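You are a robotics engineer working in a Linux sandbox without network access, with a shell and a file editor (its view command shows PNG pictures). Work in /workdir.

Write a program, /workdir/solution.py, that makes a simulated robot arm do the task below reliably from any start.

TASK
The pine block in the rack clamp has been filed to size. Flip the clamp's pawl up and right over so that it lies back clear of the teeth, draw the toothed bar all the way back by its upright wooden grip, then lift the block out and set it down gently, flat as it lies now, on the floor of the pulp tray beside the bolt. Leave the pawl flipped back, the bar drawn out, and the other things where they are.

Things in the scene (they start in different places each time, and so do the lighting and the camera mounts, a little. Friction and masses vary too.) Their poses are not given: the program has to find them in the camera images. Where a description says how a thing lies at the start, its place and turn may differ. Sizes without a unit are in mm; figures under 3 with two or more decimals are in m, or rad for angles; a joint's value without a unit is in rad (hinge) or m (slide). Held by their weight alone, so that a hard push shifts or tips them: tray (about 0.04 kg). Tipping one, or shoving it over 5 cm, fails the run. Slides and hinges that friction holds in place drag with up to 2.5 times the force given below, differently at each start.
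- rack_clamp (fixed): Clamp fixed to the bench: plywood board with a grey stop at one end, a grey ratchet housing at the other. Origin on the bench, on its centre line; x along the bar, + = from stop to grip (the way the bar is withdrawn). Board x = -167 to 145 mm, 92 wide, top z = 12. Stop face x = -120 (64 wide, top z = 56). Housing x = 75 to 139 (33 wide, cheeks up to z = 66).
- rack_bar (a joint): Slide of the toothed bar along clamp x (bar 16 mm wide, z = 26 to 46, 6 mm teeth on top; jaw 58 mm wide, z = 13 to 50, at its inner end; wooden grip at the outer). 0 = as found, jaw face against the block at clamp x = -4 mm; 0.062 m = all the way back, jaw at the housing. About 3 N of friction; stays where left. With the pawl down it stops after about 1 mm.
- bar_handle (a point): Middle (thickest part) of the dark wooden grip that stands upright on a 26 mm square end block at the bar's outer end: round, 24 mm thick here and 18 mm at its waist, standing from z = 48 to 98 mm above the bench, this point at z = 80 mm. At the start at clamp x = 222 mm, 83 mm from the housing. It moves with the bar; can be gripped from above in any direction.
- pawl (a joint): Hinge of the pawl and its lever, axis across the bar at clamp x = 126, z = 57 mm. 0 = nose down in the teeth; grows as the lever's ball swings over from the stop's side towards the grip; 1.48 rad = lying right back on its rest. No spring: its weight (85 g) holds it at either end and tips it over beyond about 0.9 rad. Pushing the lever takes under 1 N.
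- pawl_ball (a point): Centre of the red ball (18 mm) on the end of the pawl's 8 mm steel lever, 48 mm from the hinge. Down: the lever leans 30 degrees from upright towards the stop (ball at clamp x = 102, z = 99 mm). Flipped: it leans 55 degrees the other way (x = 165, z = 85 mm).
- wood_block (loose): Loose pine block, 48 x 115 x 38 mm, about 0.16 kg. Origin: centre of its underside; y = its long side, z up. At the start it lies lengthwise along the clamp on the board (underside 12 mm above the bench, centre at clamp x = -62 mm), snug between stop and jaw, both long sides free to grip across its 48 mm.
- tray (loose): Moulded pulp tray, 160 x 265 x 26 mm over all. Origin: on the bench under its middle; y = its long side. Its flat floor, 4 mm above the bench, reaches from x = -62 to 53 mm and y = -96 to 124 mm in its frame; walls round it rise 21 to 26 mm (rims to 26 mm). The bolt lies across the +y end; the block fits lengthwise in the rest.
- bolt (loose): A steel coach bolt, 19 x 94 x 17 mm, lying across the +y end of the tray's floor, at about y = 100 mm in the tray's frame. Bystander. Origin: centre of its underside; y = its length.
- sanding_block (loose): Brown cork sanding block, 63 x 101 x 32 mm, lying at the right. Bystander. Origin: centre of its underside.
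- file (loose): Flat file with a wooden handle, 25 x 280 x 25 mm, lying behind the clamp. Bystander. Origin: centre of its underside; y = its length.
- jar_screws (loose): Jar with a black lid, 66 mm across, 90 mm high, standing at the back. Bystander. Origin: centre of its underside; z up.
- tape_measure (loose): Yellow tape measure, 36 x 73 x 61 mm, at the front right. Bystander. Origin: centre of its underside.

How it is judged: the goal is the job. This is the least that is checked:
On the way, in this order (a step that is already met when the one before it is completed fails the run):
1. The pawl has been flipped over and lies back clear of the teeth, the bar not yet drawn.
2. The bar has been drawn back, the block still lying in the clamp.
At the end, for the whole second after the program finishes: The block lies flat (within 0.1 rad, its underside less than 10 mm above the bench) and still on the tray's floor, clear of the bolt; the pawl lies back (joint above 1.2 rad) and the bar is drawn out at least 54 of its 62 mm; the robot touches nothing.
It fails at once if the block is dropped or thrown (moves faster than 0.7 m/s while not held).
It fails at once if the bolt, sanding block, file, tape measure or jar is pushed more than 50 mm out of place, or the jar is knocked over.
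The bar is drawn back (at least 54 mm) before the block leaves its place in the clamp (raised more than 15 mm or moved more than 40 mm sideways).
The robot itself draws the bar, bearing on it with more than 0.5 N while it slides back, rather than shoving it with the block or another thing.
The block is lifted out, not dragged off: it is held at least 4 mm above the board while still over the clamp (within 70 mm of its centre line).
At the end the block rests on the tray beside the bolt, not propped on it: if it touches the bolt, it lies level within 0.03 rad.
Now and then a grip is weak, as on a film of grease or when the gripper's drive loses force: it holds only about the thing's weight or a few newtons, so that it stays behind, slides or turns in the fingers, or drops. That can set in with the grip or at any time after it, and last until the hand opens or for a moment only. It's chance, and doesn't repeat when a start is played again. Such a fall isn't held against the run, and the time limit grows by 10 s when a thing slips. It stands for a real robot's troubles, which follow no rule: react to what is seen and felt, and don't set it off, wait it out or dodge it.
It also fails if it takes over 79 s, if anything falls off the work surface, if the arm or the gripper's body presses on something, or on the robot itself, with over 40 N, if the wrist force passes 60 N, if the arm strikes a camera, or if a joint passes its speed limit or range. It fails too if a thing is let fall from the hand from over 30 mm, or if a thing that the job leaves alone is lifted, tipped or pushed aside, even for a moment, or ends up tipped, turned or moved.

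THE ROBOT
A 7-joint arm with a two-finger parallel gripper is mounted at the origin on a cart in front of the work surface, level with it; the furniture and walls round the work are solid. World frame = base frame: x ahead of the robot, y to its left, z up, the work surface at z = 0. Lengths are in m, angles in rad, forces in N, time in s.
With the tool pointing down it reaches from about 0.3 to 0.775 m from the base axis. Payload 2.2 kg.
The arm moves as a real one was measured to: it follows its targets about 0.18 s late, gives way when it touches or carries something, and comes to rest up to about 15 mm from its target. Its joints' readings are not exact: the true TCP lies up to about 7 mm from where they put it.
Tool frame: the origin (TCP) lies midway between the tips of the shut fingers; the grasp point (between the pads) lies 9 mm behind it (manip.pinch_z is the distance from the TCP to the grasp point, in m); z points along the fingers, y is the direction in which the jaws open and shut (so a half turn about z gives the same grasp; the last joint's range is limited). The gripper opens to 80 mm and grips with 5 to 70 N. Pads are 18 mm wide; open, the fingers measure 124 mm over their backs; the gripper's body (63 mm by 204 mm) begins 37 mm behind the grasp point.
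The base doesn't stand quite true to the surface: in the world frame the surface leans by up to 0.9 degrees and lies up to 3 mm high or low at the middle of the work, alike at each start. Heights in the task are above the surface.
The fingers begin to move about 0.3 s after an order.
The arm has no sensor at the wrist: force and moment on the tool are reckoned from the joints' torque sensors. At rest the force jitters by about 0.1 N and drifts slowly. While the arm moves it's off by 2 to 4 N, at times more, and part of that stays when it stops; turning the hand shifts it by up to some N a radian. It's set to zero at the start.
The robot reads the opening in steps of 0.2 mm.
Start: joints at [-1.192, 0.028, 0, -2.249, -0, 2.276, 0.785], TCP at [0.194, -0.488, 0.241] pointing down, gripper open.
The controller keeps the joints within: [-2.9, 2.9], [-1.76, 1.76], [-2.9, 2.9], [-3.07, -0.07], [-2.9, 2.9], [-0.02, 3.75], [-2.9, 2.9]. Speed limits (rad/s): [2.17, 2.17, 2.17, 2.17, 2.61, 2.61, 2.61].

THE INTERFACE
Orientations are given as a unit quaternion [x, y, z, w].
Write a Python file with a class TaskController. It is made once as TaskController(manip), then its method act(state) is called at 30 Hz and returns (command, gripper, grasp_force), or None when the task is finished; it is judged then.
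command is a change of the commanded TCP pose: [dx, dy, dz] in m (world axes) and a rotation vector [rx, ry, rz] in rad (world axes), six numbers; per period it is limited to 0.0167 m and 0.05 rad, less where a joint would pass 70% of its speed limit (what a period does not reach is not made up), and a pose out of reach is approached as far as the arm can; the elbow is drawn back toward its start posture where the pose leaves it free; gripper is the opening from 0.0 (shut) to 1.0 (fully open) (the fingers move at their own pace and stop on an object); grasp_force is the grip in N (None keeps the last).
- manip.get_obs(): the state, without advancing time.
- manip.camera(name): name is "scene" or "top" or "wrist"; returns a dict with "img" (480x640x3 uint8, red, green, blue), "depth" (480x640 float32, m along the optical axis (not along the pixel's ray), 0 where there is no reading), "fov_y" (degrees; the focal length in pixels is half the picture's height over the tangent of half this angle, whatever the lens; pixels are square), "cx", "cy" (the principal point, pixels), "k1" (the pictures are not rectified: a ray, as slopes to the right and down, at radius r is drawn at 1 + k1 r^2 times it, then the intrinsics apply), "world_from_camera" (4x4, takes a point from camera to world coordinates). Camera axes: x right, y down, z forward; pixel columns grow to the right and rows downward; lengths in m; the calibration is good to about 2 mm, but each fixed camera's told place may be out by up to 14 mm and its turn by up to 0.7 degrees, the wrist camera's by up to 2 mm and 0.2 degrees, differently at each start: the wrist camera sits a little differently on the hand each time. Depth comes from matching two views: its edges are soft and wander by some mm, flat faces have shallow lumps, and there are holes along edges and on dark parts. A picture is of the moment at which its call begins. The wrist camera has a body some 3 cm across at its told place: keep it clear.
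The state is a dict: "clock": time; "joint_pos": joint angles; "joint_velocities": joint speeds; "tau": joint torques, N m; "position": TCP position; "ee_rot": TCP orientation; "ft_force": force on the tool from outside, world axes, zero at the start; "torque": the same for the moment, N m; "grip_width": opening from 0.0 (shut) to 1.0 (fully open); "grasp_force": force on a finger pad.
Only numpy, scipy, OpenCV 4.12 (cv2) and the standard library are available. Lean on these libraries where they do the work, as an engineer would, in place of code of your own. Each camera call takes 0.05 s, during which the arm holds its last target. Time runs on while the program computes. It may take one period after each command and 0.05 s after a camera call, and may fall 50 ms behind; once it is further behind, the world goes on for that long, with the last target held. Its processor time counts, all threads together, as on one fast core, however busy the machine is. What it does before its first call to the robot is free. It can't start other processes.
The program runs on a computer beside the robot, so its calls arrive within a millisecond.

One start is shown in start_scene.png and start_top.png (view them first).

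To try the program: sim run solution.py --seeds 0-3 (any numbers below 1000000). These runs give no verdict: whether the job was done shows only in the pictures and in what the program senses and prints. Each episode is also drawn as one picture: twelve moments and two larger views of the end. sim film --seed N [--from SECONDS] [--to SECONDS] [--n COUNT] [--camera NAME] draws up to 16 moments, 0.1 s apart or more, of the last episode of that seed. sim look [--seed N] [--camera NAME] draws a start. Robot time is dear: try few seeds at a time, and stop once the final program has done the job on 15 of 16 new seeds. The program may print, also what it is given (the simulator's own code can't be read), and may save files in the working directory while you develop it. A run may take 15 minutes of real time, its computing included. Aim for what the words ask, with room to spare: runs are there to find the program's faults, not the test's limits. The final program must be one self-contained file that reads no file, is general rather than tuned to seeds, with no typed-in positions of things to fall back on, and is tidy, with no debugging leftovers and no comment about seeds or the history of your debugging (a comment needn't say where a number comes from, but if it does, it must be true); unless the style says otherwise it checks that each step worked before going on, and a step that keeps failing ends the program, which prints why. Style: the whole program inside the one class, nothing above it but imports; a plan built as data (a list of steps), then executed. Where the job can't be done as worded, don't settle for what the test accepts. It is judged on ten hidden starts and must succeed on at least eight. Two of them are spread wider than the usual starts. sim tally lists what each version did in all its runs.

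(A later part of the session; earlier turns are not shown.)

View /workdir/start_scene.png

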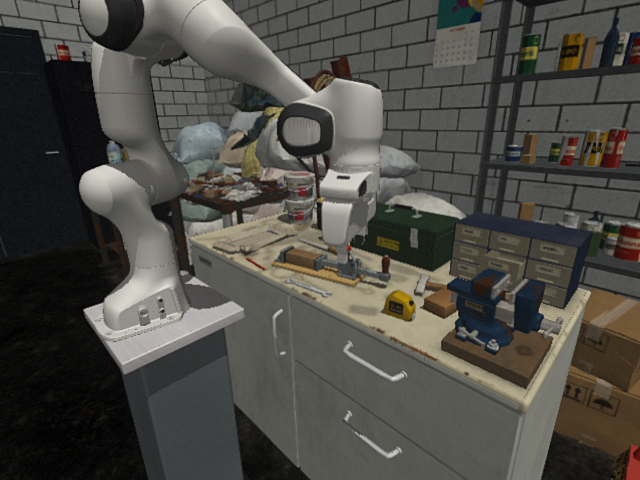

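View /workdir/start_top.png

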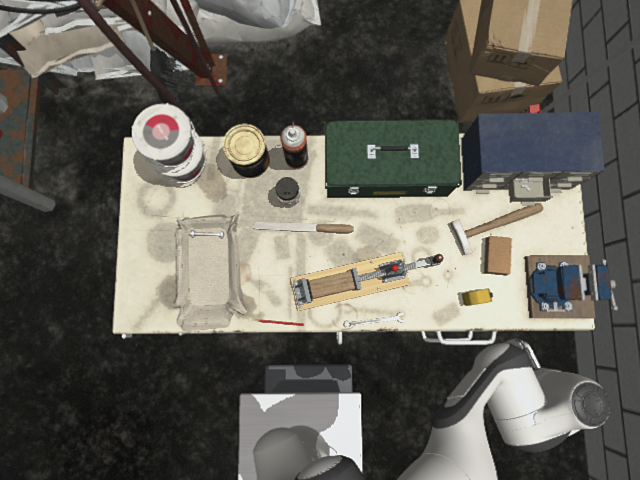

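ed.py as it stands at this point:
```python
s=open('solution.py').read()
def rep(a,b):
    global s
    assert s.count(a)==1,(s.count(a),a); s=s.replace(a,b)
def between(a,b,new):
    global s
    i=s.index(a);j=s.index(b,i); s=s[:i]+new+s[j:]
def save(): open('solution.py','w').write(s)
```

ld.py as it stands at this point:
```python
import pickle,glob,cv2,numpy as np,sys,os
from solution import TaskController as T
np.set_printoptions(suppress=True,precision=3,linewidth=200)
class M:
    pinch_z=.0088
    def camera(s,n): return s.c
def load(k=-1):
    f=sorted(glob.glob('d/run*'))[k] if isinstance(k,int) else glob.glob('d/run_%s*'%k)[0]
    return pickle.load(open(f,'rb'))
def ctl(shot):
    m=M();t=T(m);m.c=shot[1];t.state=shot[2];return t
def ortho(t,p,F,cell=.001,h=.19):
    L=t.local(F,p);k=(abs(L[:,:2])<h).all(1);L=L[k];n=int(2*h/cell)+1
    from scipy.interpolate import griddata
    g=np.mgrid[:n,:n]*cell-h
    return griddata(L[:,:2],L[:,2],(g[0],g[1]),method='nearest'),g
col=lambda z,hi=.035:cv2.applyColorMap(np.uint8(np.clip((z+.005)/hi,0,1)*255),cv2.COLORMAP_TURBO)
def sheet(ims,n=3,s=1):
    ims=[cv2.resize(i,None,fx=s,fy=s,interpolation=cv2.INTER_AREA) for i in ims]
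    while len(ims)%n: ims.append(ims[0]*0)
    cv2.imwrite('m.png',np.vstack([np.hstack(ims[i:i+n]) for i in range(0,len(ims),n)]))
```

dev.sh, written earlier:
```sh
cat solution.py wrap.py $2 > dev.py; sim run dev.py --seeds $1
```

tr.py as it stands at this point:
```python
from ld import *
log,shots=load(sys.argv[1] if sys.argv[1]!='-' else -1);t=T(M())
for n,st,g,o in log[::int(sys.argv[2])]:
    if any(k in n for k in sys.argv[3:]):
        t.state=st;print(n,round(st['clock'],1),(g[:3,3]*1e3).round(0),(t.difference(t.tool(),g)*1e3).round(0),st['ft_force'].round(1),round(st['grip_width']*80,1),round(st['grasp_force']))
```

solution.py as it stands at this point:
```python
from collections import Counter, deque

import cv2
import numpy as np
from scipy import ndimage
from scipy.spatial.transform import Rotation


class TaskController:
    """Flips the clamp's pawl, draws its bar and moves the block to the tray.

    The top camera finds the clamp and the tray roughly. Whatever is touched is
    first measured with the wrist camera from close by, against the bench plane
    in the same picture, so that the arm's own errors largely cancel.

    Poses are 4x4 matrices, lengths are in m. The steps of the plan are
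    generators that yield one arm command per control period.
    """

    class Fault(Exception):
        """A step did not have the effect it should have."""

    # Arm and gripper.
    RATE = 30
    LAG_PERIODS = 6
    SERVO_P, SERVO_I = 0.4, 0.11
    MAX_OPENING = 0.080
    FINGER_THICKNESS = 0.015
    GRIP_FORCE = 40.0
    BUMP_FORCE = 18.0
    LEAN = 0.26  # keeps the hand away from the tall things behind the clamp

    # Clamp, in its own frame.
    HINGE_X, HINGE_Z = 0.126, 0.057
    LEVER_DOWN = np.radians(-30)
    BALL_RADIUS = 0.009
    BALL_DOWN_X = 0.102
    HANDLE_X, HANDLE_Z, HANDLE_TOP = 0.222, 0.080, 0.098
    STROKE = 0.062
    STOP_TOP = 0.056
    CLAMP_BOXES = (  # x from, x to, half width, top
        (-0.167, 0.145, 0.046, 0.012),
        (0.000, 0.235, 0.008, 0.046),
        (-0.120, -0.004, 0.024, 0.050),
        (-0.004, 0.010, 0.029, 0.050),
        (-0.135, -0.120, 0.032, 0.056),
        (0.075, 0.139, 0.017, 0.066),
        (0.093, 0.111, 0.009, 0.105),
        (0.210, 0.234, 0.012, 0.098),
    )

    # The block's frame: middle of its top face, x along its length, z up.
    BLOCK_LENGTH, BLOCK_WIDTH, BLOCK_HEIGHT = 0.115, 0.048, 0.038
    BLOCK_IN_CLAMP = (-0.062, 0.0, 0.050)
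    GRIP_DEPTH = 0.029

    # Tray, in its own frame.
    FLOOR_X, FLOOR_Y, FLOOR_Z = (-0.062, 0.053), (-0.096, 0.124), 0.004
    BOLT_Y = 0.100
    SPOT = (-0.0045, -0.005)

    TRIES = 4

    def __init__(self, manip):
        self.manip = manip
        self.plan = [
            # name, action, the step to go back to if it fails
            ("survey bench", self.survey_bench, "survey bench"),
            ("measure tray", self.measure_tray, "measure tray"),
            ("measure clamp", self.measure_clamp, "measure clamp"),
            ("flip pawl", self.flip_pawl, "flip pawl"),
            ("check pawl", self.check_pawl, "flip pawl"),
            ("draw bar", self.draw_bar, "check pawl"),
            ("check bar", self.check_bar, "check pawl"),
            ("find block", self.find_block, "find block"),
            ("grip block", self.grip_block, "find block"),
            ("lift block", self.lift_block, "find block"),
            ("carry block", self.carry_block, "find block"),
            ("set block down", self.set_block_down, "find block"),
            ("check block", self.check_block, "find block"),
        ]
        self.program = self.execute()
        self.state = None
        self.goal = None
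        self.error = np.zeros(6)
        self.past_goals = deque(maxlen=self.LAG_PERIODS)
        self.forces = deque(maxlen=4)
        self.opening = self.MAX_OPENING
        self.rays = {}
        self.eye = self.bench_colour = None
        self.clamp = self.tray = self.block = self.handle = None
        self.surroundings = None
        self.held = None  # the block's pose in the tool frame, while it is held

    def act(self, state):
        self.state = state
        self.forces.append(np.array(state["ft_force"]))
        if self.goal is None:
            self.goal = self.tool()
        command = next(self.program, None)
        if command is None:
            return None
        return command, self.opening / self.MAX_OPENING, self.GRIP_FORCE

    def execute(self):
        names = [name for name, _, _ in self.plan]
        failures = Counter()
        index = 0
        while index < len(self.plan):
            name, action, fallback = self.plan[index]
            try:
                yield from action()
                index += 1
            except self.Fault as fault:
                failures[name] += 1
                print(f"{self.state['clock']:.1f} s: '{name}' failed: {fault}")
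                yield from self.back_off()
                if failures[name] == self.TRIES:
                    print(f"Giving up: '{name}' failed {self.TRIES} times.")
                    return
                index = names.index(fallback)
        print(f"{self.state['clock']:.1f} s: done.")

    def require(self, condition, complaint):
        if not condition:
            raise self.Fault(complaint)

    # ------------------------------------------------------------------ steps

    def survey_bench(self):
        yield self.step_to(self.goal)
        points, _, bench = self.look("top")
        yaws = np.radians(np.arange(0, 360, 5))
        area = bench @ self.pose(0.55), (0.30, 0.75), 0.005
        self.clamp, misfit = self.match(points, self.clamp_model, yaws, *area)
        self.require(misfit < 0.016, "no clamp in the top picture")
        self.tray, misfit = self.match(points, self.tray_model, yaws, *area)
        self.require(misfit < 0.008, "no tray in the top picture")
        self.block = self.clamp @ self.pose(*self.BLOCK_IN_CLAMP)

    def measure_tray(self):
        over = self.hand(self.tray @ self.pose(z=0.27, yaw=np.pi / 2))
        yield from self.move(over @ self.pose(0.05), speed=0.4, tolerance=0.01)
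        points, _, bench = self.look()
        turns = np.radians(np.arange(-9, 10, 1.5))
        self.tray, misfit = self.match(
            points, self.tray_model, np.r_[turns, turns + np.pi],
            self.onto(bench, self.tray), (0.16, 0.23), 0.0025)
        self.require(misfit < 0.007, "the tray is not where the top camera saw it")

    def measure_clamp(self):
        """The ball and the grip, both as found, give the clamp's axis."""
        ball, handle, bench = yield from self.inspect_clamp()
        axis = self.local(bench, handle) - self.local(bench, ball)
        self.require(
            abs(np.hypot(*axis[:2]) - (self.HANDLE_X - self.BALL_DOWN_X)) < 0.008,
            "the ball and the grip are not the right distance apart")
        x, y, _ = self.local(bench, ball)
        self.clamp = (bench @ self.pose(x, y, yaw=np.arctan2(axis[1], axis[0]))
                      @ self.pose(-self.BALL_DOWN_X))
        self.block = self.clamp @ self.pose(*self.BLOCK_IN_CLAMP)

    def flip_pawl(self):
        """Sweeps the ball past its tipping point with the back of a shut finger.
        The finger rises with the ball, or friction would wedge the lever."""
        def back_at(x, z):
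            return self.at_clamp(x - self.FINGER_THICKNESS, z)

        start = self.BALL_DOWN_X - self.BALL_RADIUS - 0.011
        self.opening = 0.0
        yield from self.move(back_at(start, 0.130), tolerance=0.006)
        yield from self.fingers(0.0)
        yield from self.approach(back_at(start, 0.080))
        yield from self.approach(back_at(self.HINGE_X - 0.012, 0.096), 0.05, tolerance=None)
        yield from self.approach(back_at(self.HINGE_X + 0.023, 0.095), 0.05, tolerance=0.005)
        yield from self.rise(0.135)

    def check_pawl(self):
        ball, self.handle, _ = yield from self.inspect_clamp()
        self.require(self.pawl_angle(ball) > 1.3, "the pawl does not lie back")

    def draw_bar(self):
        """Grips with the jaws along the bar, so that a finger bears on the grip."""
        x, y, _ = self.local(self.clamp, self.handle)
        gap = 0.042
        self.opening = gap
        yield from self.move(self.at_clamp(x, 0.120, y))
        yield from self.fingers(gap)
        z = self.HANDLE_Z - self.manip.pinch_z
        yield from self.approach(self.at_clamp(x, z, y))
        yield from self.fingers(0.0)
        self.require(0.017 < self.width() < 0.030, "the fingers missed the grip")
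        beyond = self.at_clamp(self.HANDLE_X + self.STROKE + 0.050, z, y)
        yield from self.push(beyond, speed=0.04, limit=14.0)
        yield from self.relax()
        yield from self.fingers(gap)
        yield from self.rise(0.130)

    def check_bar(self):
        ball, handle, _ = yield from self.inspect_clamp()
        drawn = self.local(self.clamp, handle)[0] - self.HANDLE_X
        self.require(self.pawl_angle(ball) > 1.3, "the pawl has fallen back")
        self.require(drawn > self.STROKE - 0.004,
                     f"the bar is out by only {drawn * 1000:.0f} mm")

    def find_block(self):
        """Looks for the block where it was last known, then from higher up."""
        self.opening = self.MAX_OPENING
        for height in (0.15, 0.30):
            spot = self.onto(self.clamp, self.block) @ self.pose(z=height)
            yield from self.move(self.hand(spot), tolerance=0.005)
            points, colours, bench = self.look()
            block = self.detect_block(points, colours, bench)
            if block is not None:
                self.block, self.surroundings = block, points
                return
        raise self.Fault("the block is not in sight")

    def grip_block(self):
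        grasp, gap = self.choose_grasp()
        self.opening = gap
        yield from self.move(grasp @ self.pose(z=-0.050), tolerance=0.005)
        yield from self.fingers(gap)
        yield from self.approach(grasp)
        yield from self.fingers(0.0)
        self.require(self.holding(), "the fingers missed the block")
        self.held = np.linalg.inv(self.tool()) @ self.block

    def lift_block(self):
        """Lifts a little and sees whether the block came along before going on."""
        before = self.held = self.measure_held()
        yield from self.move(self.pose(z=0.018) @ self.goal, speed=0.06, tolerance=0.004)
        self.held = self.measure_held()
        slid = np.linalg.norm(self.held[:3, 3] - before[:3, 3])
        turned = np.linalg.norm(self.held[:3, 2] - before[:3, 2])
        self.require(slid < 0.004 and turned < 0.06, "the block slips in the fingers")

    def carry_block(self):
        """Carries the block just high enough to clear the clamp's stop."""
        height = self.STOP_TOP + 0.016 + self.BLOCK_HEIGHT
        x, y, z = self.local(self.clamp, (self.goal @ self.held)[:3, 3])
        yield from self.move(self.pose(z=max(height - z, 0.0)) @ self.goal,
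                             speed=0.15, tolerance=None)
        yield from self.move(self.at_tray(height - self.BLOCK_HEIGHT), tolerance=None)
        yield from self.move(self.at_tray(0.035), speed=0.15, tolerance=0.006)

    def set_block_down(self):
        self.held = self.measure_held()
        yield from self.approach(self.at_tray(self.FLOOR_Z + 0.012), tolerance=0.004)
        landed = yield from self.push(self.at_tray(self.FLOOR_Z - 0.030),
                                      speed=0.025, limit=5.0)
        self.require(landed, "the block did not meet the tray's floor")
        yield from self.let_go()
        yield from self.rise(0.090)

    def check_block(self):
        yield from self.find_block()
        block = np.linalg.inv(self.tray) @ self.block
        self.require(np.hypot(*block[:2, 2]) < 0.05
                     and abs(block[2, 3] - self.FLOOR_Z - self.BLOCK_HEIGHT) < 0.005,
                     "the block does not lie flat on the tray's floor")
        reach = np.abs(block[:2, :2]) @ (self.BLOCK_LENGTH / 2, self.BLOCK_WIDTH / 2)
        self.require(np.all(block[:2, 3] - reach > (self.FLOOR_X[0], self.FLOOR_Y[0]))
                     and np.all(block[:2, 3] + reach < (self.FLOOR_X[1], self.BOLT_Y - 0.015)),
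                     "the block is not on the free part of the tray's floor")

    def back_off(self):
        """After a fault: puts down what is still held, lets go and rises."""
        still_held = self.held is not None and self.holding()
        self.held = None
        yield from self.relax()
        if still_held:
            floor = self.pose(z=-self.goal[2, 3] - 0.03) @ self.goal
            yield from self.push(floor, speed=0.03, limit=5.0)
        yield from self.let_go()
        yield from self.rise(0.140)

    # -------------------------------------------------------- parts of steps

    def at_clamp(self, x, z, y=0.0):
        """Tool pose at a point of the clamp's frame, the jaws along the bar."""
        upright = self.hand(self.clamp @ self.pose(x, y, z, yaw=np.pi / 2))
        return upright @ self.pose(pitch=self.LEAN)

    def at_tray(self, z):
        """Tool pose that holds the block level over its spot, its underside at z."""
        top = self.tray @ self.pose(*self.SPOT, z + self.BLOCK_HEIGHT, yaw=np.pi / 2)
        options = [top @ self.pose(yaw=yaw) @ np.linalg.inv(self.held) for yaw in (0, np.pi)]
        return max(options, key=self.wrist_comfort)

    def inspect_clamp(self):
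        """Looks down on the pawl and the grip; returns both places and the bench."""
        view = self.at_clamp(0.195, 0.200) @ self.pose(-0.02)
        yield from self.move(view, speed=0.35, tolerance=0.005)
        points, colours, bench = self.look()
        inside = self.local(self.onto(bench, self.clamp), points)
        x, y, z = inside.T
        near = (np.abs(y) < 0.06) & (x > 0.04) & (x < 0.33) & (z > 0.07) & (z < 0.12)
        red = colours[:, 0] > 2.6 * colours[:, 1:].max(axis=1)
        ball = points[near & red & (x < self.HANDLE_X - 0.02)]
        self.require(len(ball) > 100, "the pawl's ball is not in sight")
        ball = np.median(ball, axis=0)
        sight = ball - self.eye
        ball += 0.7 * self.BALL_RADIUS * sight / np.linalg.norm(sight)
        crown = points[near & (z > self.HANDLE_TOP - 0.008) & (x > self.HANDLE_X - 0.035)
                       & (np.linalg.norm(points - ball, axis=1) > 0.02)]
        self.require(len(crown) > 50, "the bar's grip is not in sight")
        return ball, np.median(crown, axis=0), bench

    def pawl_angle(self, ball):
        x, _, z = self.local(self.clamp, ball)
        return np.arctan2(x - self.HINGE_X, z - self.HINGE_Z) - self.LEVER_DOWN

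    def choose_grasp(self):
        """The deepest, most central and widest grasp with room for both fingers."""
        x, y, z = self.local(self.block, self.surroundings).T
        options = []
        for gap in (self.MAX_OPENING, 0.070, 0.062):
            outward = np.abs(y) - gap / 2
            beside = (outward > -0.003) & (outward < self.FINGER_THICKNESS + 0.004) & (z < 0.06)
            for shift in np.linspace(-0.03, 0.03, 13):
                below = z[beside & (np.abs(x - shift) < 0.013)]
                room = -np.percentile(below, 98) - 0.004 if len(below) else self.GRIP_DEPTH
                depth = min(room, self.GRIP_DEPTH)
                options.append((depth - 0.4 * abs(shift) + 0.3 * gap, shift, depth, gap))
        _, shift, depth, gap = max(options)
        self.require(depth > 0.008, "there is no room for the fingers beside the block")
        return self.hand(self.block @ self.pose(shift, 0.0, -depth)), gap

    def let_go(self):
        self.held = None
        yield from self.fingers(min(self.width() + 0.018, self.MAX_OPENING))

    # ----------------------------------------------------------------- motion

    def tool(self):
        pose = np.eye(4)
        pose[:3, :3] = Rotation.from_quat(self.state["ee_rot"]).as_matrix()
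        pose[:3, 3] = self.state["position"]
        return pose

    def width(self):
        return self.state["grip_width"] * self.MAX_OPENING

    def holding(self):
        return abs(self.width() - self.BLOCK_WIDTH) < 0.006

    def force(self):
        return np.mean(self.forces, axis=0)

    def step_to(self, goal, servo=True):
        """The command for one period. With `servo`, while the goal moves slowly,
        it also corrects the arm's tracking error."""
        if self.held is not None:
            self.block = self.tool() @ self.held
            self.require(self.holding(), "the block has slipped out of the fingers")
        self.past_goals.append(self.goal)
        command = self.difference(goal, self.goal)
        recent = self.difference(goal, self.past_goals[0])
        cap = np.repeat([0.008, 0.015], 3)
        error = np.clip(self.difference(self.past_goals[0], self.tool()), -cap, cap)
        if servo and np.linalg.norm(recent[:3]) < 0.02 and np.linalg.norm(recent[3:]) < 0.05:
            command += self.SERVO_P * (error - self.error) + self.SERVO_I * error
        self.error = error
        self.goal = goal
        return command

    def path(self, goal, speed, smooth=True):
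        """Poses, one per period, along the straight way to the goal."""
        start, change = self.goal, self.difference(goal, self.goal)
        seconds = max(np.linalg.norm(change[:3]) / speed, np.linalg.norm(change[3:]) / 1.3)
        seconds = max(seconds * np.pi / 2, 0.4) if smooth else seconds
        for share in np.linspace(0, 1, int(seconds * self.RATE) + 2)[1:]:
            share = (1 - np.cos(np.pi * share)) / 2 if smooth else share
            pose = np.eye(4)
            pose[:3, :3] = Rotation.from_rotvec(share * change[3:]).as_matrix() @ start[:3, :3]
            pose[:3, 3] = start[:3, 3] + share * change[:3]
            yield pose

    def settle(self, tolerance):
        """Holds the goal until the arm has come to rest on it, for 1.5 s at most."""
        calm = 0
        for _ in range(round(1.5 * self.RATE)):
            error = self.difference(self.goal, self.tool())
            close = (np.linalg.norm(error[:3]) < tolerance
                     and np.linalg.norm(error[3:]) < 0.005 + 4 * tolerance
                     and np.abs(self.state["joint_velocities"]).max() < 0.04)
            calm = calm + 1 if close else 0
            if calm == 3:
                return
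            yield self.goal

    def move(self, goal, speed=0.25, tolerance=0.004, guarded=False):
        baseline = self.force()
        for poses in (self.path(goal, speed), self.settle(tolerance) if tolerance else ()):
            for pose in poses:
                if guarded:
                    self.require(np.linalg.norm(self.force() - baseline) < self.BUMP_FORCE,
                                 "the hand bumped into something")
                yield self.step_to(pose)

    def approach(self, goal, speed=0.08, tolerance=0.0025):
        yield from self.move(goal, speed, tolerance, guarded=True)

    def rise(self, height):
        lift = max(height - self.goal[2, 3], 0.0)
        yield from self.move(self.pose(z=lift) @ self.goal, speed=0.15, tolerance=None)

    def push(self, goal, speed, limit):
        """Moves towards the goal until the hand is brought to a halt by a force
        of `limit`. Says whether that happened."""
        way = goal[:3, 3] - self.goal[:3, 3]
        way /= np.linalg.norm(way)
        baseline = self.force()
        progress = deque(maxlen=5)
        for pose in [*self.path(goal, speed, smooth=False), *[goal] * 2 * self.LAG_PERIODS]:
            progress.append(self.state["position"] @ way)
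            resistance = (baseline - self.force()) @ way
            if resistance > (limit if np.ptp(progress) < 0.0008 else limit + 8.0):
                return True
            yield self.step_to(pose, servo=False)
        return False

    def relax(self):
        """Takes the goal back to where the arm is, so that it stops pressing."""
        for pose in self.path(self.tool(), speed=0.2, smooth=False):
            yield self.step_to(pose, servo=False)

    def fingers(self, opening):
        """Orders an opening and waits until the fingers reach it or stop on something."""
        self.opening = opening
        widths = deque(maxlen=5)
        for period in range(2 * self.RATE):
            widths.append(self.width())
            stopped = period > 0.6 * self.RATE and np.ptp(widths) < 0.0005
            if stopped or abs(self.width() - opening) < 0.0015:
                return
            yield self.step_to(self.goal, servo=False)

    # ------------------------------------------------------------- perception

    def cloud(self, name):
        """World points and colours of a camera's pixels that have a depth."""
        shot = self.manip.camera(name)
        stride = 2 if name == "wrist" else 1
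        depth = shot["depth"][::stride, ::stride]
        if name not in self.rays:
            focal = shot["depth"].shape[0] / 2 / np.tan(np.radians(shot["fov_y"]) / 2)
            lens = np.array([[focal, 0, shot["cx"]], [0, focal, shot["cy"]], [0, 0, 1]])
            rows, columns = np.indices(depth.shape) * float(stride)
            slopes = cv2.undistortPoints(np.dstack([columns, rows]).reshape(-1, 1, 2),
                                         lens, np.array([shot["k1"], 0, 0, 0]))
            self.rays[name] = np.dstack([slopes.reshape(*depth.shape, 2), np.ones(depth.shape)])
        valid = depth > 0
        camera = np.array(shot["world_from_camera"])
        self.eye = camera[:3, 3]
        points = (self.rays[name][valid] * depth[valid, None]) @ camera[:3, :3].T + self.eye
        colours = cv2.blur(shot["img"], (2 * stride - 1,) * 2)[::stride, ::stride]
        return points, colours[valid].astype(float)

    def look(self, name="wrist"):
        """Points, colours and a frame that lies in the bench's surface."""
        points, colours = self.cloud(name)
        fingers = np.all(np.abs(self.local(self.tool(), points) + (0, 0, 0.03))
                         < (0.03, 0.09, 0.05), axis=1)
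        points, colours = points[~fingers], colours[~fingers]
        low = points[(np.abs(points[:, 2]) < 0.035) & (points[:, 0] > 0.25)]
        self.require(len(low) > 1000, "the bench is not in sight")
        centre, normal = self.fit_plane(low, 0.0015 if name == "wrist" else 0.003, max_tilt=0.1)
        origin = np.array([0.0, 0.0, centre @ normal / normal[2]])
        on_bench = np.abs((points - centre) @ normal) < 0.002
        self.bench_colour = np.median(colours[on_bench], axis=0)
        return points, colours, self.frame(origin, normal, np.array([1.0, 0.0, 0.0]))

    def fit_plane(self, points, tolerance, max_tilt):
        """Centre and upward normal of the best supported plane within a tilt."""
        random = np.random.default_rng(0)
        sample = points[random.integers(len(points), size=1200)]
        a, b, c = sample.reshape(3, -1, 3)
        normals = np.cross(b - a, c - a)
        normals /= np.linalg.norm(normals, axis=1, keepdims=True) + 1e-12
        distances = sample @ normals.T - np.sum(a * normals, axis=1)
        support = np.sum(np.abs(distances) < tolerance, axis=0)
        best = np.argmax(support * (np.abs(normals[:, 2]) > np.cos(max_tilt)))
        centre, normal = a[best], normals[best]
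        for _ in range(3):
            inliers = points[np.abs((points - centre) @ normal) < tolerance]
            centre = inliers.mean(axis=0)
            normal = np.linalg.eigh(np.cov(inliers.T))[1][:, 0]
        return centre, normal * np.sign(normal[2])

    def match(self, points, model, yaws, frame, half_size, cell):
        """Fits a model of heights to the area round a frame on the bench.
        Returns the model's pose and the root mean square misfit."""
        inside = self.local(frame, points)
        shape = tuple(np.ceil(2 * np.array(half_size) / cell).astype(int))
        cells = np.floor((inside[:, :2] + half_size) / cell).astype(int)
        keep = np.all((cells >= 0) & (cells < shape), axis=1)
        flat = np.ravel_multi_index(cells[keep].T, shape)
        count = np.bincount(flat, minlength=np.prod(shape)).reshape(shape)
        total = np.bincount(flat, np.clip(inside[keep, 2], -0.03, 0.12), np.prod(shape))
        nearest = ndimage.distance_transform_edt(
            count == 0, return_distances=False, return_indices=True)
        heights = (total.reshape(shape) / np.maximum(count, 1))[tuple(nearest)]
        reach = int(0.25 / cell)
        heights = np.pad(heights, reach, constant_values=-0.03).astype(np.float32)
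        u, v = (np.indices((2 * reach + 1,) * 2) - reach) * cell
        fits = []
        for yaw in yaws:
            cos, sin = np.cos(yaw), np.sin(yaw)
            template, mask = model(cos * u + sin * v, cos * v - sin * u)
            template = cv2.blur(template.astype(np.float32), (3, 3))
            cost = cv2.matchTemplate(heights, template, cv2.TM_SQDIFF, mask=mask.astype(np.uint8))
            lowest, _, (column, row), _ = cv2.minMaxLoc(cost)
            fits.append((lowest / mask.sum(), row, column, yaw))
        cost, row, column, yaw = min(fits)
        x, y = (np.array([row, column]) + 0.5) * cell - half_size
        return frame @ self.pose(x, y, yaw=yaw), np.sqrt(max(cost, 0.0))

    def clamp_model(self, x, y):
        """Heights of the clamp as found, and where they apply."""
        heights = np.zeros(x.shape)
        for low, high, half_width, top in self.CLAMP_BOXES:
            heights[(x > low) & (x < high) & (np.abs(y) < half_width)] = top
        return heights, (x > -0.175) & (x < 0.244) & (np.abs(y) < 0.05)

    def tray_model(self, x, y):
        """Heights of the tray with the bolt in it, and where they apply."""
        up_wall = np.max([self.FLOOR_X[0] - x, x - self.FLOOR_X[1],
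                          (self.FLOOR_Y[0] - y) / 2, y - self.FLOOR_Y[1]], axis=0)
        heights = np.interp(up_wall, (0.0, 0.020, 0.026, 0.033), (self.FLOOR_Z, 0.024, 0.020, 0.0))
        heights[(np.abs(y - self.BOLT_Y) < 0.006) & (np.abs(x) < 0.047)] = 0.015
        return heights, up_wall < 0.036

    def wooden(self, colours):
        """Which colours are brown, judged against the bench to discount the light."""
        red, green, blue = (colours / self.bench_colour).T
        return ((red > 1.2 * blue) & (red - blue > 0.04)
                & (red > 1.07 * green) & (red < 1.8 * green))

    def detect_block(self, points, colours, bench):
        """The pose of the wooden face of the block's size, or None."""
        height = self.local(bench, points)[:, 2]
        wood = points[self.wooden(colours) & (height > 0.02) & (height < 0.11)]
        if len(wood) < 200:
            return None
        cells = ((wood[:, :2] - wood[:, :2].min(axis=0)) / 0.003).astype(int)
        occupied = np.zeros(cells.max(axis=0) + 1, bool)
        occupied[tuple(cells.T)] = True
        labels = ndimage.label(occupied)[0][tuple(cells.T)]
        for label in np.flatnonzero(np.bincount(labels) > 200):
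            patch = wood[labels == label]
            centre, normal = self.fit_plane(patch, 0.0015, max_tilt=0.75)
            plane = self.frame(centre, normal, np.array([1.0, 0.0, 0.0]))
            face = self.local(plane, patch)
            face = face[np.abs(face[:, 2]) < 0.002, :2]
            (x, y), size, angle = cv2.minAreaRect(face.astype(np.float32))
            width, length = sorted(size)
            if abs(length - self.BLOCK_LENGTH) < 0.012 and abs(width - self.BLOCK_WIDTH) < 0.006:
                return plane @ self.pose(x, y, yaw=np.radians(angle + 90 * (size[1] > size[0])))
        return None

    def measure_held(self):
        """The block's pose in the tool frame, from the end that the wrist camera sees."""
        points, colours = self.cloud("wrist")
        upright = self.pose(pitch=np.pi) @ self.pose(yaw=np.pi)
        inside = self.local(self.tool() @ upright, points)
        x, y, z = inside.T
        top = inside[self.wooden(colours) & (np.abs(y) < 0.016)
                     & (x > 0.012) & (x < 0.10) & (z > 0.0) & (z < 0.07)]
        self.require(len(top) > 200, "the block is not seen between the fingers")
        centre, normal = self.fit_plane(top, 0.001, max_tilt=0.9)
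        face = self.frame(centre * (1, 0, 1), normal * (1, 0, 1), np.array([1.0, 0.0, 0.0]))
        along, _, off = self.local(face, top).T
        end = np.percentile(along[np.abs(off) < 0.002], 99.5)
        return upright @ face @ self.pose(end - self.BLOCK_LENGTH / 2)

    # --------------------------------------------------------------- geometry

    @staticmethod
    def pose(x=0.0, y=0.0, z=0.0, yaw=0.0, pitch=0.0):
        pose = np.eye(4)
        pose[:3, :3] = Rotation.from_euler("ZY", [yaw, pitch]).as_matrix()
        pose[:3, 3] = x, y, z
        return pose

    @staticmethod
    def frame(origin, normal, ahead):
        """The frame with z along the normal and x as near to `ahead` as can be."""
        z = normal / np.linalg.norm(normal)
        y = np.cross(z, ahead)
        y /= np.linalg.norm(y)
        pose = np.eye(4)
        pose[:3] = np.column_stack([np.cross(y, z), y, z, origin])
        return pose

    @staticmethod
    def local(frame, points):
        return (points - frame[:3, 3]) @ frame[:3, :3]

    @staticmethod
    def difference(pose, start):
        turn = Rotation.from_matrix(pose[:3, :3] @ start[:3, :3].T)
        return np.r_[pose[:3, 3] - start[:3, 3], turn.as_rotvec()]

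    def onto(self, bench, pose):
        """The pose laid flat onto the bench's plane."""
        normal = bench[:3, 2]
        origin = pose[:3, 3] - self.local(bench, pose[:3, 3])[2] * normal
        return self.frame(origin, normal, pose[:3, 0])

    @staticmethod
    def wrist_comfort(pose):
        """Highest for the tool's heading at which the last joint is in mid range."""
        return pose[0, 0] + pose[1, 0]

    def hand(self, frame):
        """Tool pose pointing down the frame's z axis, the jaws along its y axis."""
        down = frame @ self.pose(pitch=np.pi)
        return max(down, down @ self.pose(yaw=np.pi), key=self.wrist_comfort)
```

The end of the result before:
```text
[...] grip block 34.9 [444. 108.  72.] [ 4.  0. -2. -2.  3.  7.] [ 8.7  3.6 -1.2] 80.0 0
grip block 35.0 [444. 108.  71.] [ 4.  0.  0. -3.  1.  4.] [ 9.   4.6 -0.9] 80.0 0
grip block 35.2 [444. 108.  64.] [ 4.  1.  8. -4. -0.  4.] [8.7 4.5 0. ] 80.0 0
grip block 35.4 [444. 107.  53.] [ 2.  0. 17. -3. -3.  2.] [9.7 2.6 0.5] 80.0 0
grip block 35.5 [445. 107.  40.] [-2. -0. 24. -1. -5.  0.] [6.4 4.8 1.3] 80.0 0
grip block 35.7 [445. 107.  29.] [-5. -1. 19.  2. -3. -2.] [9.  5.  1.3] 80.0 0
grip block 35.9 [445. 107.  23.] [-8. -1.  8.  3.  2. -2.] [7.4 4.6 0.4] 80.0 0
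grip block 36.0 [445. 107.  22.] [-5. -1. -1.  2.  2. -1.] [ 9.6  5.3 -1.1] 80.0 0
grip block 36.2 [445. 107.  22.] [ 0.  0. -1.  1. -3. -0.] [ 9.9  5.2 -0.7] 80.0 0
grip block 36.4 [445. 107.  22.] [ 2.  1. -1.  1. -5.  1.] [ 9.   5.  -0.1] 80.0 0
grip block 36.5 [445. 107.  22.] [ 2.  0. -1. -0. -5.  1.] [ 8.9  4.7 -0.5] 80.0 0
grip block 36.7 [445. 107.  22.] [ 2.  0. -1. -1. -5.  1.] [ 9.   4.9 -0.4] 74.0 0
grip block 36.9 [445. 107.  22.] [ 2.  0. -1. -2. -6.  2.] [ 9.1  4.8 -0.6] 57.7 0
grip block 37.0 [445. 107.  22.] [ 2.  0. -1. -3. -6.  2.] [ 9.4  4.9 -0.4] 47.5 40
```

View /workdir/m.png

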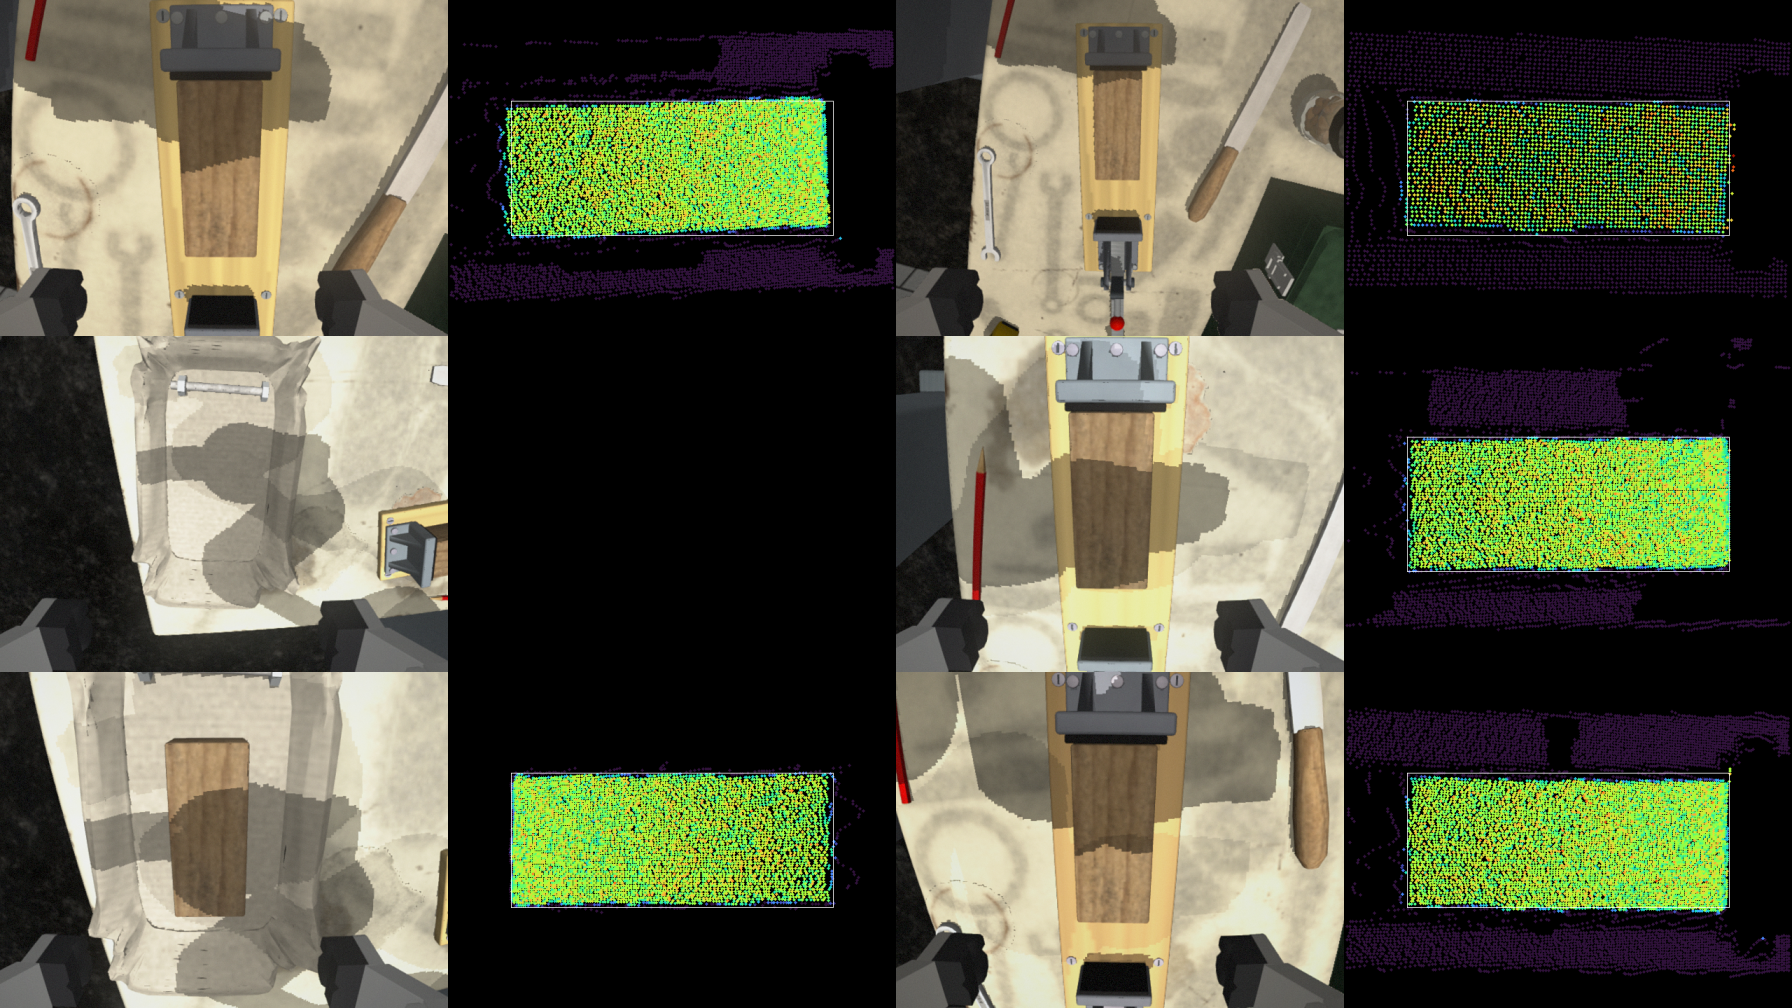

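```bash
cd /workdir; python3 - <<'E'
from ed import *
rep("""            ("measure tray", self.measure_tray, "measure tray"),
""","")
between('            ("find block"','        ]\n        self.program','''            ("measure tray", self.measure_tray, "measure tray"),
            ("find block", self.find_block, "find block"),
            ("grip block", self.grip_block, "find block"),
            ("lift block", self.lift_block, "find block"),
            ("carry block", self.carry_block, "measure tray"),
            ("set block down", self.set_block_down, "measure tray"),
            ("check block", self.check_block, "measure tray"),
''')
rep("""    GRIP_FORCE = 40.0
""","""    BODY_HALF_SIZE, BODY_ABOVE_TCP = (0.032, 0.102), 0.046
    GRIP_FORCE = 40.0
""")
rep("    GRIP_DEPTH = 0.029\n","    GRIP_DEPTH = 0.029  # puts the pads level with the centre of mass\n")
rep("self.eye = self.bench_colour = None","self.eye = self.bench = self.bench_colour = None")
rep("""        points, _, bench = self.look()
        turns""","""        points, colours, bench = self.look()
        turns""")
rep("            points, self.tray_model, np.r_","            points[~self.wooden(colours)], self.tray_model, np.r_")
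rep('misfit < 0.007, "the tray is not where the top camera saw it"','misfit < 0.010, "the tray is not where it was last seen"')
rep("""        self.tray, misfit = self.match(
            points[""","""        tray, misfit = self.match(
            points[""")
rep('''where it was last seen")
''','''where it was last seen")
        self.tray = tray
''')
rep("""        yield from self.fingers(gap)
        yield from self.rise(0.130)""","""        yield from self.let_go()
        yield from self.rise(0.135)""")
rep("self.STROKE - 0.004","self.STROKE - 0.006")
between("    def find_block","    def check_block",'''    def find_block(self):
        """Looks for the block where it was last known, then from higher up."""
        self.opening = self.MAX_OPENING
        for height in (0.16, 0.30):
            spot = self.onto(self.clamp, self.block) @ self.pose(z=height)
            yield from self.move(self.hand(spot), speed=0.35, tolerance=0.006)
            self.surroundings, colours, self.bench = self.look()
            block = self.detect_block(self.surroundings, colours, self.bench)
            if block is not None:
                self.block = block
                return
        raise self.Fault("the block is not in sight with a broad face up")

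    def grip_block(self):
        grasp, gap = self.choose_grasp()
        self.opening = gap
        yield from self.move(grasp @ self.pose(z=-0.055), tolerance=0.005)
        yield from self.fingers(gap)
        yield from self.approach(grasp, speed=0.07 if gap == self.MAX_OPENING else 0.035)
        yield from self.fingers(0.0)
        self.require(self.holding(), "the fingers missed the block")
        self.held = self.measure_held()

    def lift_block(self):
        """Lifts a little, then just high enough to clear the clamp's stop,
        and sees each time whether the block has stayed put in the fingers."""
        yield from self.move(self.pose(z=0.018) @ self.goal, speed=0.06)
        self.check_hold()
        level = self.onto(self.clamp, self.goal @ self.held)
        level = level @ self.pose(z=self.CARRY_HEIGHT + self.BLOCK_HEIGHT)
        if np.hypot(*(self.local(self.clamp, level[:3, 3]) - self.BLOCK_IN_CLAMP)[:2]) < 0.02:
            level[:3, 3] += 0.012 * self.clamp[:3, 0]  # so that it could go back past the stop
        yield from self.move(level @ np.linalg.inv(self.held), speed=0.15, tolerance=0.008)
        self.check_hold()

    def carry_block(self):
        yield from self.move(self.at_tray(self.CARRY_HEIGHT), tolerance=0.012, bump=28.0)

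    def set_block_down(self):
        """Lowers the block level, however it now sits in the fingers, until it lands."""
        for clearance in (0.032, 0.012):
            self.held = self.measure_held()
            self.require(abs(self.held[0, 2]) < 0.5, "the block has turned in the fingers")
            yield from self.approach(self.at_tray(self.FLOOR_Z + clearance), 0.12, 0.005)
        landed = yield from self.push(self.at_tray(self.FLOOR_Z - 0.030), speed=0.025, limit=5.0)
        self.require(landed, "the block did not meet the tray's floor")
        yield from self.let_go()
        yield from self.rise(0.090)

''')
rep("    STOP_TOP = 0.056\n","")
rep("    BLOCK_IN_CLAMP = (","    CARRY_HEIGHT = 0.072  # of the underside\n    BLOCK_IN_CLAMP = (")
rep("np.linalg.inv(self.tray) @ self.block","np.linalg.inv(self.onto(self.bench, self.tray)) @ self.block")
between("    def choose_grasp","    def let_go",'''    def choose_grasp(self):
        """The deepest, most central and widest grasp with room for fingers and body.
        The hand follows a block that lies askew only part of the way."""
        level = self.onto(self.bench, self.block)
        tilt = Rotation.from_matrix(level[:3, :3].T @ self.block[:3, :3]).as_rotvec()
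        most = np.array([0.12, 0.35, 0.0])
        face = self.block.copy()
        face[:3, :3] = level[:3, :3] @ Rotation.from_rotvec(np.clip(tilt, -most, most)).as_matrix()
        x, y, z = self.local(face, self.surroundings).T

        def room(footprint):
            """How far below the block's top the highest thing in a footprint lies."""
            highest = np.sort(z[footprint])[-10:]
            return -highest[0] - 0.004 if len(highest) else np.inf

        options = []
        for shift in np.linspace(-0.03, 0.03, 7):
            along = np.abs(x - shift)
            body = room((along < self.BODY_HALF_SIZE[0] + 0.005) & (z > 0.0)
                        & (np.abs(y) < self.BODY_HALF_SIZE[1] + 0.005)) + self.BODY_ABOVE_TCP
            for gap in (self.MAX_OPENING, 0.071, 0.062):
                outward = np.abs(y) - gap / 2
                fingers = room((along < 0.013) & (outward > -0.002)
                               & (outward < self.FINGER_THICKNESS + 0.004))
                depth = min(fingers, body, self.GRIP_DEPTH)
                options.append((depth - 0.3 * abs(shift) + 0.3 * gap, shift, depth, gap))
        _, shift, depth, gap = max(options)
        self.require(depth > 0.008, "there is no room for the hand round the block")
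        return self.hand(face @ self.pose(shift, 0.0, -depth)), gap

    def check_hold(self):
        before, self.held = self.held, self.measure_held()
        slid = np.linalg.norm(self.held[:3, 3] - before[:3, 3])
        turned = np.linalg.norm(self.held[:3, 2] - before[:3, 2])
        self.require(slid < 0.005 and turned < 0.08, "the block slips in the fingers")
        self.require(self.state["grasp_force"] > self.GRIP_FORCE / 4, "the grip has gone slack")

''')
between("    def move","    def rise",'''    def move(self, goal, speed=0.25, tolerance=0.004, bump=np.inf):
        baseline = self.force()
        for poses in (self.path(goal, speed), self.settle(tolerance) if tolerance else ()):
            for pose in poses:
                self.require(np.linalg.norm(self.force() - baseline) < bump,
                             "the hand bumped into something")
                yield self.step_to(pose)

    def approach(self, goal, speed=0.08, tolerance=0.003):
        yield from self.move(goal, speed, tolerance, self.BUMP_FORCE)

''')
rep("(height < 0.11)]","(height < 0.13)]")
between("            face = self.local(plane, patch)","    def measure_held",'''            face = self.local(plane, patch)
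            outline = self.solid_region(face[np.abs(face[:, 2]) < 0.002, :2], 0.002)
            if len(outline) < 100:
                continue
            variances, axes = np.linalg.eigh(np.cov(outline.T))
            width, length = np.sqrt(12 * variances)
            if abs(length - self.BLOCK_LENGTH) < 0.015 and abs(width - self.BLOCK_WIDTH) < 0.005:
                return plane @ self.pose(*outline.mean(axis=0), yaw=np.arctan2(*axes[::-1, 1]))
        return None

    @staticmethod
    def solid_region(points, cell):
        """Centres of the grid cells that 2D points cover, less specks and slivers."""
        corner = points.min(axis=0) - 3 * cell
        cells = ((points - corner) / cell).astype(int)
        covered = np.zeros(cells.max(axis=0) + 4, bool)
        covered[tuple(cells.T)] = True
        covered = ndimage.binary_closing(covered, np.ones((2, 2)))
        covered = ndimage.binary_opening(ndimage.binary_fill_holes(covered), np.ones((4, 4)))
        return corner + (np.argwhere(covered) + 0.5) * cell

''')
save()
E
sed -i 's/^from ld import \*$/from ld import */' tr.py
python3 - <<'E'
from ld import *
import time
for k in('003','004','005','006','007'):
  log,shots=load(k)
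  Q=np.array([l[1]['joint_pos'] for l in log]);print(Q.min(0),Q.max(0))
  for sh in shots:
    if sh[0] in('find block','check block'):
        t=ctl(sh);o=t.solid_region
        def sr(p,c):
            r=o(p,c)
            if len(r)>100:print('   size',np.sqrt(12*np.linalg.eigvalsh(np.cov(r.T))),end='')
            return r
        t.solid_region=sr
        t0=time.time();p,c,b=t.look();B=t.detect_block(p,c,b)
        if B is not None:
            t.block,t.bench,t.surroundings=B,b,p;g,gap=t.choose_grasp();print(k,sh[0],B[:2,0],t.local(B,g[:3,3]),gap,time.time()-t0)
E
cat > inj.py <<'E'
_C=TaskController
class TaskController(_C):
    # development only: lets go of the block part-way through the carry
    def __init__(s,m):
        super().__init__(m); s.t0=None; s.done=False
    def act(s,st):
        r=super().act(st)
        if s.cur=='carry block' and not s.done:
            if s.t0 is None:
                s.t0=st['position'].copy(); s.frac=[.12,.3,.5,.75][int(abs(s.clamp[0,3])*1e6)%4]
            f=np.linalg.norm((st['position']-s.t0)[:2])/np.linalg.norm((s.tray[:3,3]-s.t0)[:2])
            if f>s.frac-.12 and r: 
                s.n=getattr(s,'n',0)+1
                if s.n==1: print('drop ordered',s.frac,st['clock'])
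                if s.n>6: s.done=True
                return r[0],.8,r[2]
        return r
E
bash dev.sh 6-9 inj.py
```

```text
[-1.192 -0.396 -0.197 -2.643 -0.139  2.109 -1.097] [ 0.597  0.655  0.572 -1.818  0.371  2.985  1.342]
   size [0.047 0.116]003 find block [-0.225  0.974] [ 0.02  -0.    -0.029] 0.08 0.047376394271850586
   size [0.045 0.116]003 find block [-0.205  0.978] [ 0.02  -0.    -0.029] 0.08 0.029747962951660156
   size [0.014 0.042]   size [0.015 0.072]   size [0.014 0.05 ]   size [0.015 0.073]   size [0.014 0.045]   size [0.015 0.079]   size [0.015 0.046]   size [0.015 0.075]   size [0.014 0.049]   size [0.015 0.077][-1.192 -0.456 -0.29  -2.682 -0.222  1.992 -0.691] [ 0.762  0.768  0.619 -1.574  0.269  3.086  1.523]
   size [0.047 0.115]004 find block [-0.035  0.999] [ 0.01  -0.    -0.029] 0.08 0.0327908992767334
   size [0.047 0.114]004 check block [-0.999 -0.019] [-0.01  -0.    -0.028] 0.08 0.029077768325805664
[-1.192 -0.423 -0.342 -2.672 -0.174  2.116 -0.706] [ 0.652  0.659  0.599 -1.828  0.329  3.107  1.497]
   size [0.047 0.115]005 find block [0.103 0.994] [ 0.02  -0.    -0.029] 0.08 0.03077530860900879
   size [0.047 0.114]005 check block [-0.993  0.118] [-0.02   0.    -0.027] 0.08 0.03025364875793457
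[-1.192 -0.443 -0.339 -2.75  -0.236  1.99  -0.593] [ 0.781  0.809  0.625 -1.496  0.461  3.188  1.633]
   size [0.047 0.115]006 find block [-0.093  0.995] [ 0.02  -0.    -0.029] 0.08 0.03070855140686035
   size [0.047 0.114]006 check block [-0.992  0.119] [-0.02  -0.    -0.027] 0.08 0.030456066131591797
[-1.192 -0.394 -0.363 -2.717 -0.214  2.007 -0.486] [ 0.677  0.729  0.599 -1.568  0.431  3.181  1.609]
   size [0.047 0.115]007 find block [0.199 0.98 ] [ 0.02  -0.    -0.029] 0.08 0.031163692474365234
   size [0.047 0.114]007 check block [-0.991  0.133] [-0.01  -0.    -0.027] 0.08 0.03114771842956543
seed 6: ran (46.68 s, 1.33 s of it while the program computed)
  peaks (forces smoothed over 0.04 s; joint_speed as a share of its limit): {'wrist_N': 16.85, 'joint_speed': 0.65}
  printed:
    drop ordered 0.75 37.825
    38.3 s: 'carry block' failed: the block has slipped out of the fingers
    41.3 s: 'measure tray' failed: the tray is not where it was last seen
    42.5 s: 'measure tray' failed: the tray is not where it was last seen
    43.6 s: 'measure tray' failed: the tray is not where it was last seen
    44.8 s: 'measure tray' failed: the tray is not where it was last seen
    Giving up: 'measure tray' failed 4 times.
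    [0.0 survey bench] match [447.5   7.6   2.7] yaw -95.0 n [-0.007  0.019] misfit 9.2
     match [497.5 362.5  -3.7] yaw -80.0 n [-0.007  0.019] misfit 5.4
     [0.0 measure clamp] ball [103.7   2.6 100. ] a=0.05 handle [222.5   6.9  97.9]
     [3.9 flip pawl] [11.8 check pawl] ball [165.1  -0.6  85.1] a=1.47 handle [221.2   0.2  96.1]
     [13.8 draw bar] [22.2 check bar] ball [165.   -0.6  85.1] a=1.47 handle [281.3  -0.5  96.1]
     [24.2 measure tray] match [509.1 360.8   0.2] yaw -81.5 n [-0.028  0.017] misfit 5.9
     [28.1 find block] block [-65.8   6.1  52.8] yaw 178.9 n [ 0.004 -0.008]
     [30.6 grip block] held [-18.8  -0.  -30.6] -0.002 F40
     [34.2 lift block] held [-19.2  -0.  -30.6] -0.003 F40
     held [-19.2  -0.  -30.5] -0.004 F40
     [36.5 carry block] [39.8 measure tray] match [508.1 359.4   0.4] yaw -80.0 n [-0.028  0.018] misfit 10.7
     [42.0 measure tray] match [508.1 359.4   0.4] yaw -80.0 n [-0.028  0.018] misfit 13.0
     [43.1 measure tray] match [508.1 359.4   0.4] yaw -80.0 n [-0.028  0.018] misfit 12.5
     [44.2 measure tray] match [508.1 359.4   0.4] yaw -80.0 n [-0.028  0.018] misfit 10.9
    
    d/run_008_1495.pkl
seed 7: ran (59.58 s, 0.97 s of it while the program computed)
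  peaks (forces smoothed over 0.04 s; joint_speed as a share of its limit): {'wrist_N': 17.95, 'joint_speed': 0.63}
  printed:
    drop ordered 0.12 36.75
    37.2 s: 'carry block' failed: the block has slipped out of the fingers
    58.2 s: done.
    [0.0 survey bench] match [472.5  17.6  -0.1] yaw -105.0 n [-0.014  0.012] misfit 8.2
     match [532.4 332.6  -2.9] yaw -85.0 n [-0.014  0.012] misfit 5.2
     [0.0 measure clamp] ball [104.4   0.6 104. ] a=0.09 handle [223.2   4.2 102.4]
     [3.8 flip pawl] [11.6 check pawl] ball [164.3  -0.2  84.7] a=1.47 handle [220.4  -0.1  95.8]
     [13.2 draw bar] [22.4 check bar] ball [165.   -0.6  84.9] a=1.47 handle [281.4  -1.3  95.8]
     [24.4 measure tray] match [543.9 329.9   0.7] yaw -83.5 n [-0.028  0.02 ] misfit 5.7
     [28.1 find block] block [-63.8   1.5  52.2] yaw 178.6 n [ 0.005 -0.009]
     [30.6 grip block] held [-19.1  -0.  -30.1] -0.003 F40
     [34.4 lift block] held [-19.3  -0.  -30.1] -0.002 F40
     held [-19.2  -0.  -30. ] -0.004 F40
     [36.7 carry block] [38.8 measure tray] match [542.8 328.5   1. ] yaw -83.5 n [-0.027  0.021] misfit 5.3
     [41.1 find block] block [-60.2  -1.   52.2] yaw 166.3 n [ 0.005 -0.007]
     [43.7 grip block] held [-19.9  -0.  -29.9] 0.000 F40
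     [47.4 lift block] held [-20.  -0. -30.] 0.002 F40
     held [-19.9  -0.  -30. ] 0.001 F40
     [49.6 carry block] [52.3 set block down] held [-20.   -0.  -29.9] -0.000 F40
     held [-20.   -0.  -29.9] -0.000 F40
     [57.0 check block] block [-4.3 -3.  42.9] yaw -91.0 n [0.003 0.001]
    
    d/run_010_1496.pkl
seed 8: ran (47.06 s, 1.34 s of it while the program computed)
  peaks (forces smoothed over 0.04 s; joint_speed as a share of its limit): {'wrist_N': 13.54, 'joint_speed': 0.58}
  printed:
    drop ordered 0.75 37.7917
    38.2 s: 'carry block' failed: the block has slipped out of the fingers
    41.4 s: 'measure tray' failed: the tray is not where it was last seen
    42.8 s: 'measure tray' failed: the tray is not where it was last seen
    44.0 s: 'measure tray' failed: the tray is not where it was last seen
    45.1 s: 'measure tray' failed: the tray is not where it was last seen
    Giving up: 'measure tray' failed 4 times.
    [0.0 survey bench] match [437.5  52.5   5.8] yaw -80.0 n [-0.006  0.012] misfit 8.8
     match [487.5 392.5   1.8] yaw -95.0 n [-0.006  0.012] misfit 5.6
     [0.0 measure clamp] ball [98.6  2.9 95.8] a=-0.09 handle [218.1   0.2  94.8]
     [4.3 flip pawl] [11.2 check pawl] ball [164.5  -0.3  85.3] a=1.46 handle [220.6   0.1  96.2]
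     [13.1 draw bar] [21.4 check bar] ball [164.6  -0.4  85.2] a=1.46 handle [280.9  -0.5  96.2]
     [23.4 measure tray] match [494.3 398.2   1.6] yaw -95.0 n [-0.031  0.003] misfit 5.9
     [27.1 find block] block [-64.4   2.9  54.2] yaw -180.0 n [ 0.008 -0.011]
     [30.3 grip block] held [-18.2  -0.  -30.3] -0.007 F40
     [34.0 lift block] held [-18.1  -0.  -30.4] -0.006 F40
     held [-18.   -0.  -30.5] -0.003 F40
     [36.2 carry block] [39.8 measure tray] match [495.  391.9   1.9] yaw -93.5 n [-0.027  0.005] misfit 18.9
     [42.3 measure tray] match [495.  391.9   1.9] yaw -93.5 n [-0.03   0.004] misfit 17.6
     [43.5 measure tray] match [495.2 394.3   2. ] yaw -93.5 n [-0.03   0.004] misfit 17.8
     [44.6 measure tray] match [495.2 394.3   1.9] yaw -93.5 n [-0.029  0.005] misfit 18.7
    
    d/run_009_1498.pkl
seed 9: ran (57.54 s, 1.02 s of it while the program computed)
  peaks (forces smoothed over 0.04 s; joint_speed as a share of its limit): {'wrist_N': 18.67, 'joint_speed': 0.65}
  printed:
    drop ordered 0.12 33.1083
    33.5 s: 'carry block' failed: the block has slipped out of the fingers
    56.2 s: done.
    [0.0 survey bench] match [552.5 -67.5   4.9] yaw -85.0 n [-0.005  0.015] misfit 10.1
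     match [497.5 342.5  -1.6] yaw 80.0 n [-0.005  0.015] misfit 6.2
     [0.0 measure clamp] ball [108.4 -11.1 100.6] a=0.14 handle [227.5  -3.8  98.8]
     [4.3 flip pawl] [10.5 check pawl] ball [164.9  -1.1  85.5] a=1.46 handle [221.3  -0.4  95.6]
     [11.5 draw bar] [18.5 check bar] ball [164.7  -0.8  85.3] a=1.46 handle [281.2  -1.   95.5]
     [19.8 measure tray] match [482.7 323.6   0.8] yaw -100.0 n [-0.031  0.02 ] misfit 5.6
     [23.8 find block] block [-65.6   8.3  54. ] yaw 179.8 n [ 0.006 -0.007]
     [27.1 grip block] held [-18.3  -0.  -29.4] -0.003 F40
     [30.8 lift block] held [-18.2  -0.  -29.5] -0.003 F40
     held [-18.1  -0.  -29.5] -0.001 F40
     [33.0 carry block] [35.1 measure tray] match [484.1 324.6   1.4] yaw -98.5 n [-0.031  0.02 ] misfit 5.9
     [38.2 find block] block [-62.5   9.4  54. ] yaw 167.1 n [ 0.006 -0.006]
     [41.3 grip block] held [-19.5  -0.  -29.4] 0.001 F40
     [44.9 lift block] held [-19.6  -0.  -29.3] -0.001 F40
     held [-19.7  -0.  -29.2] -0.003 F40
     [47.2 carry block] [50.5 set block down] held [-19.7  -0.  -29.1] -0.005 F40
     held [-19.7  -0.  -29.1] -0.003 F40
     [55.2 check block] block [-3.9 -0.7 42.6] yaw -91.0 n [0.007 0.003]
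    
    d/run_011_1497.pkl
seed 6 drawn, picture: /workdir/pics/film_12_6.png
seed 7 drawn, picture: /workdir/pics/film_12_7.png
seed 8 drawn, picture: /workdir/pics/film_12_8.png
seed 9 drawn, picture: /workdir/pics/film_12_9.png
4 run
```

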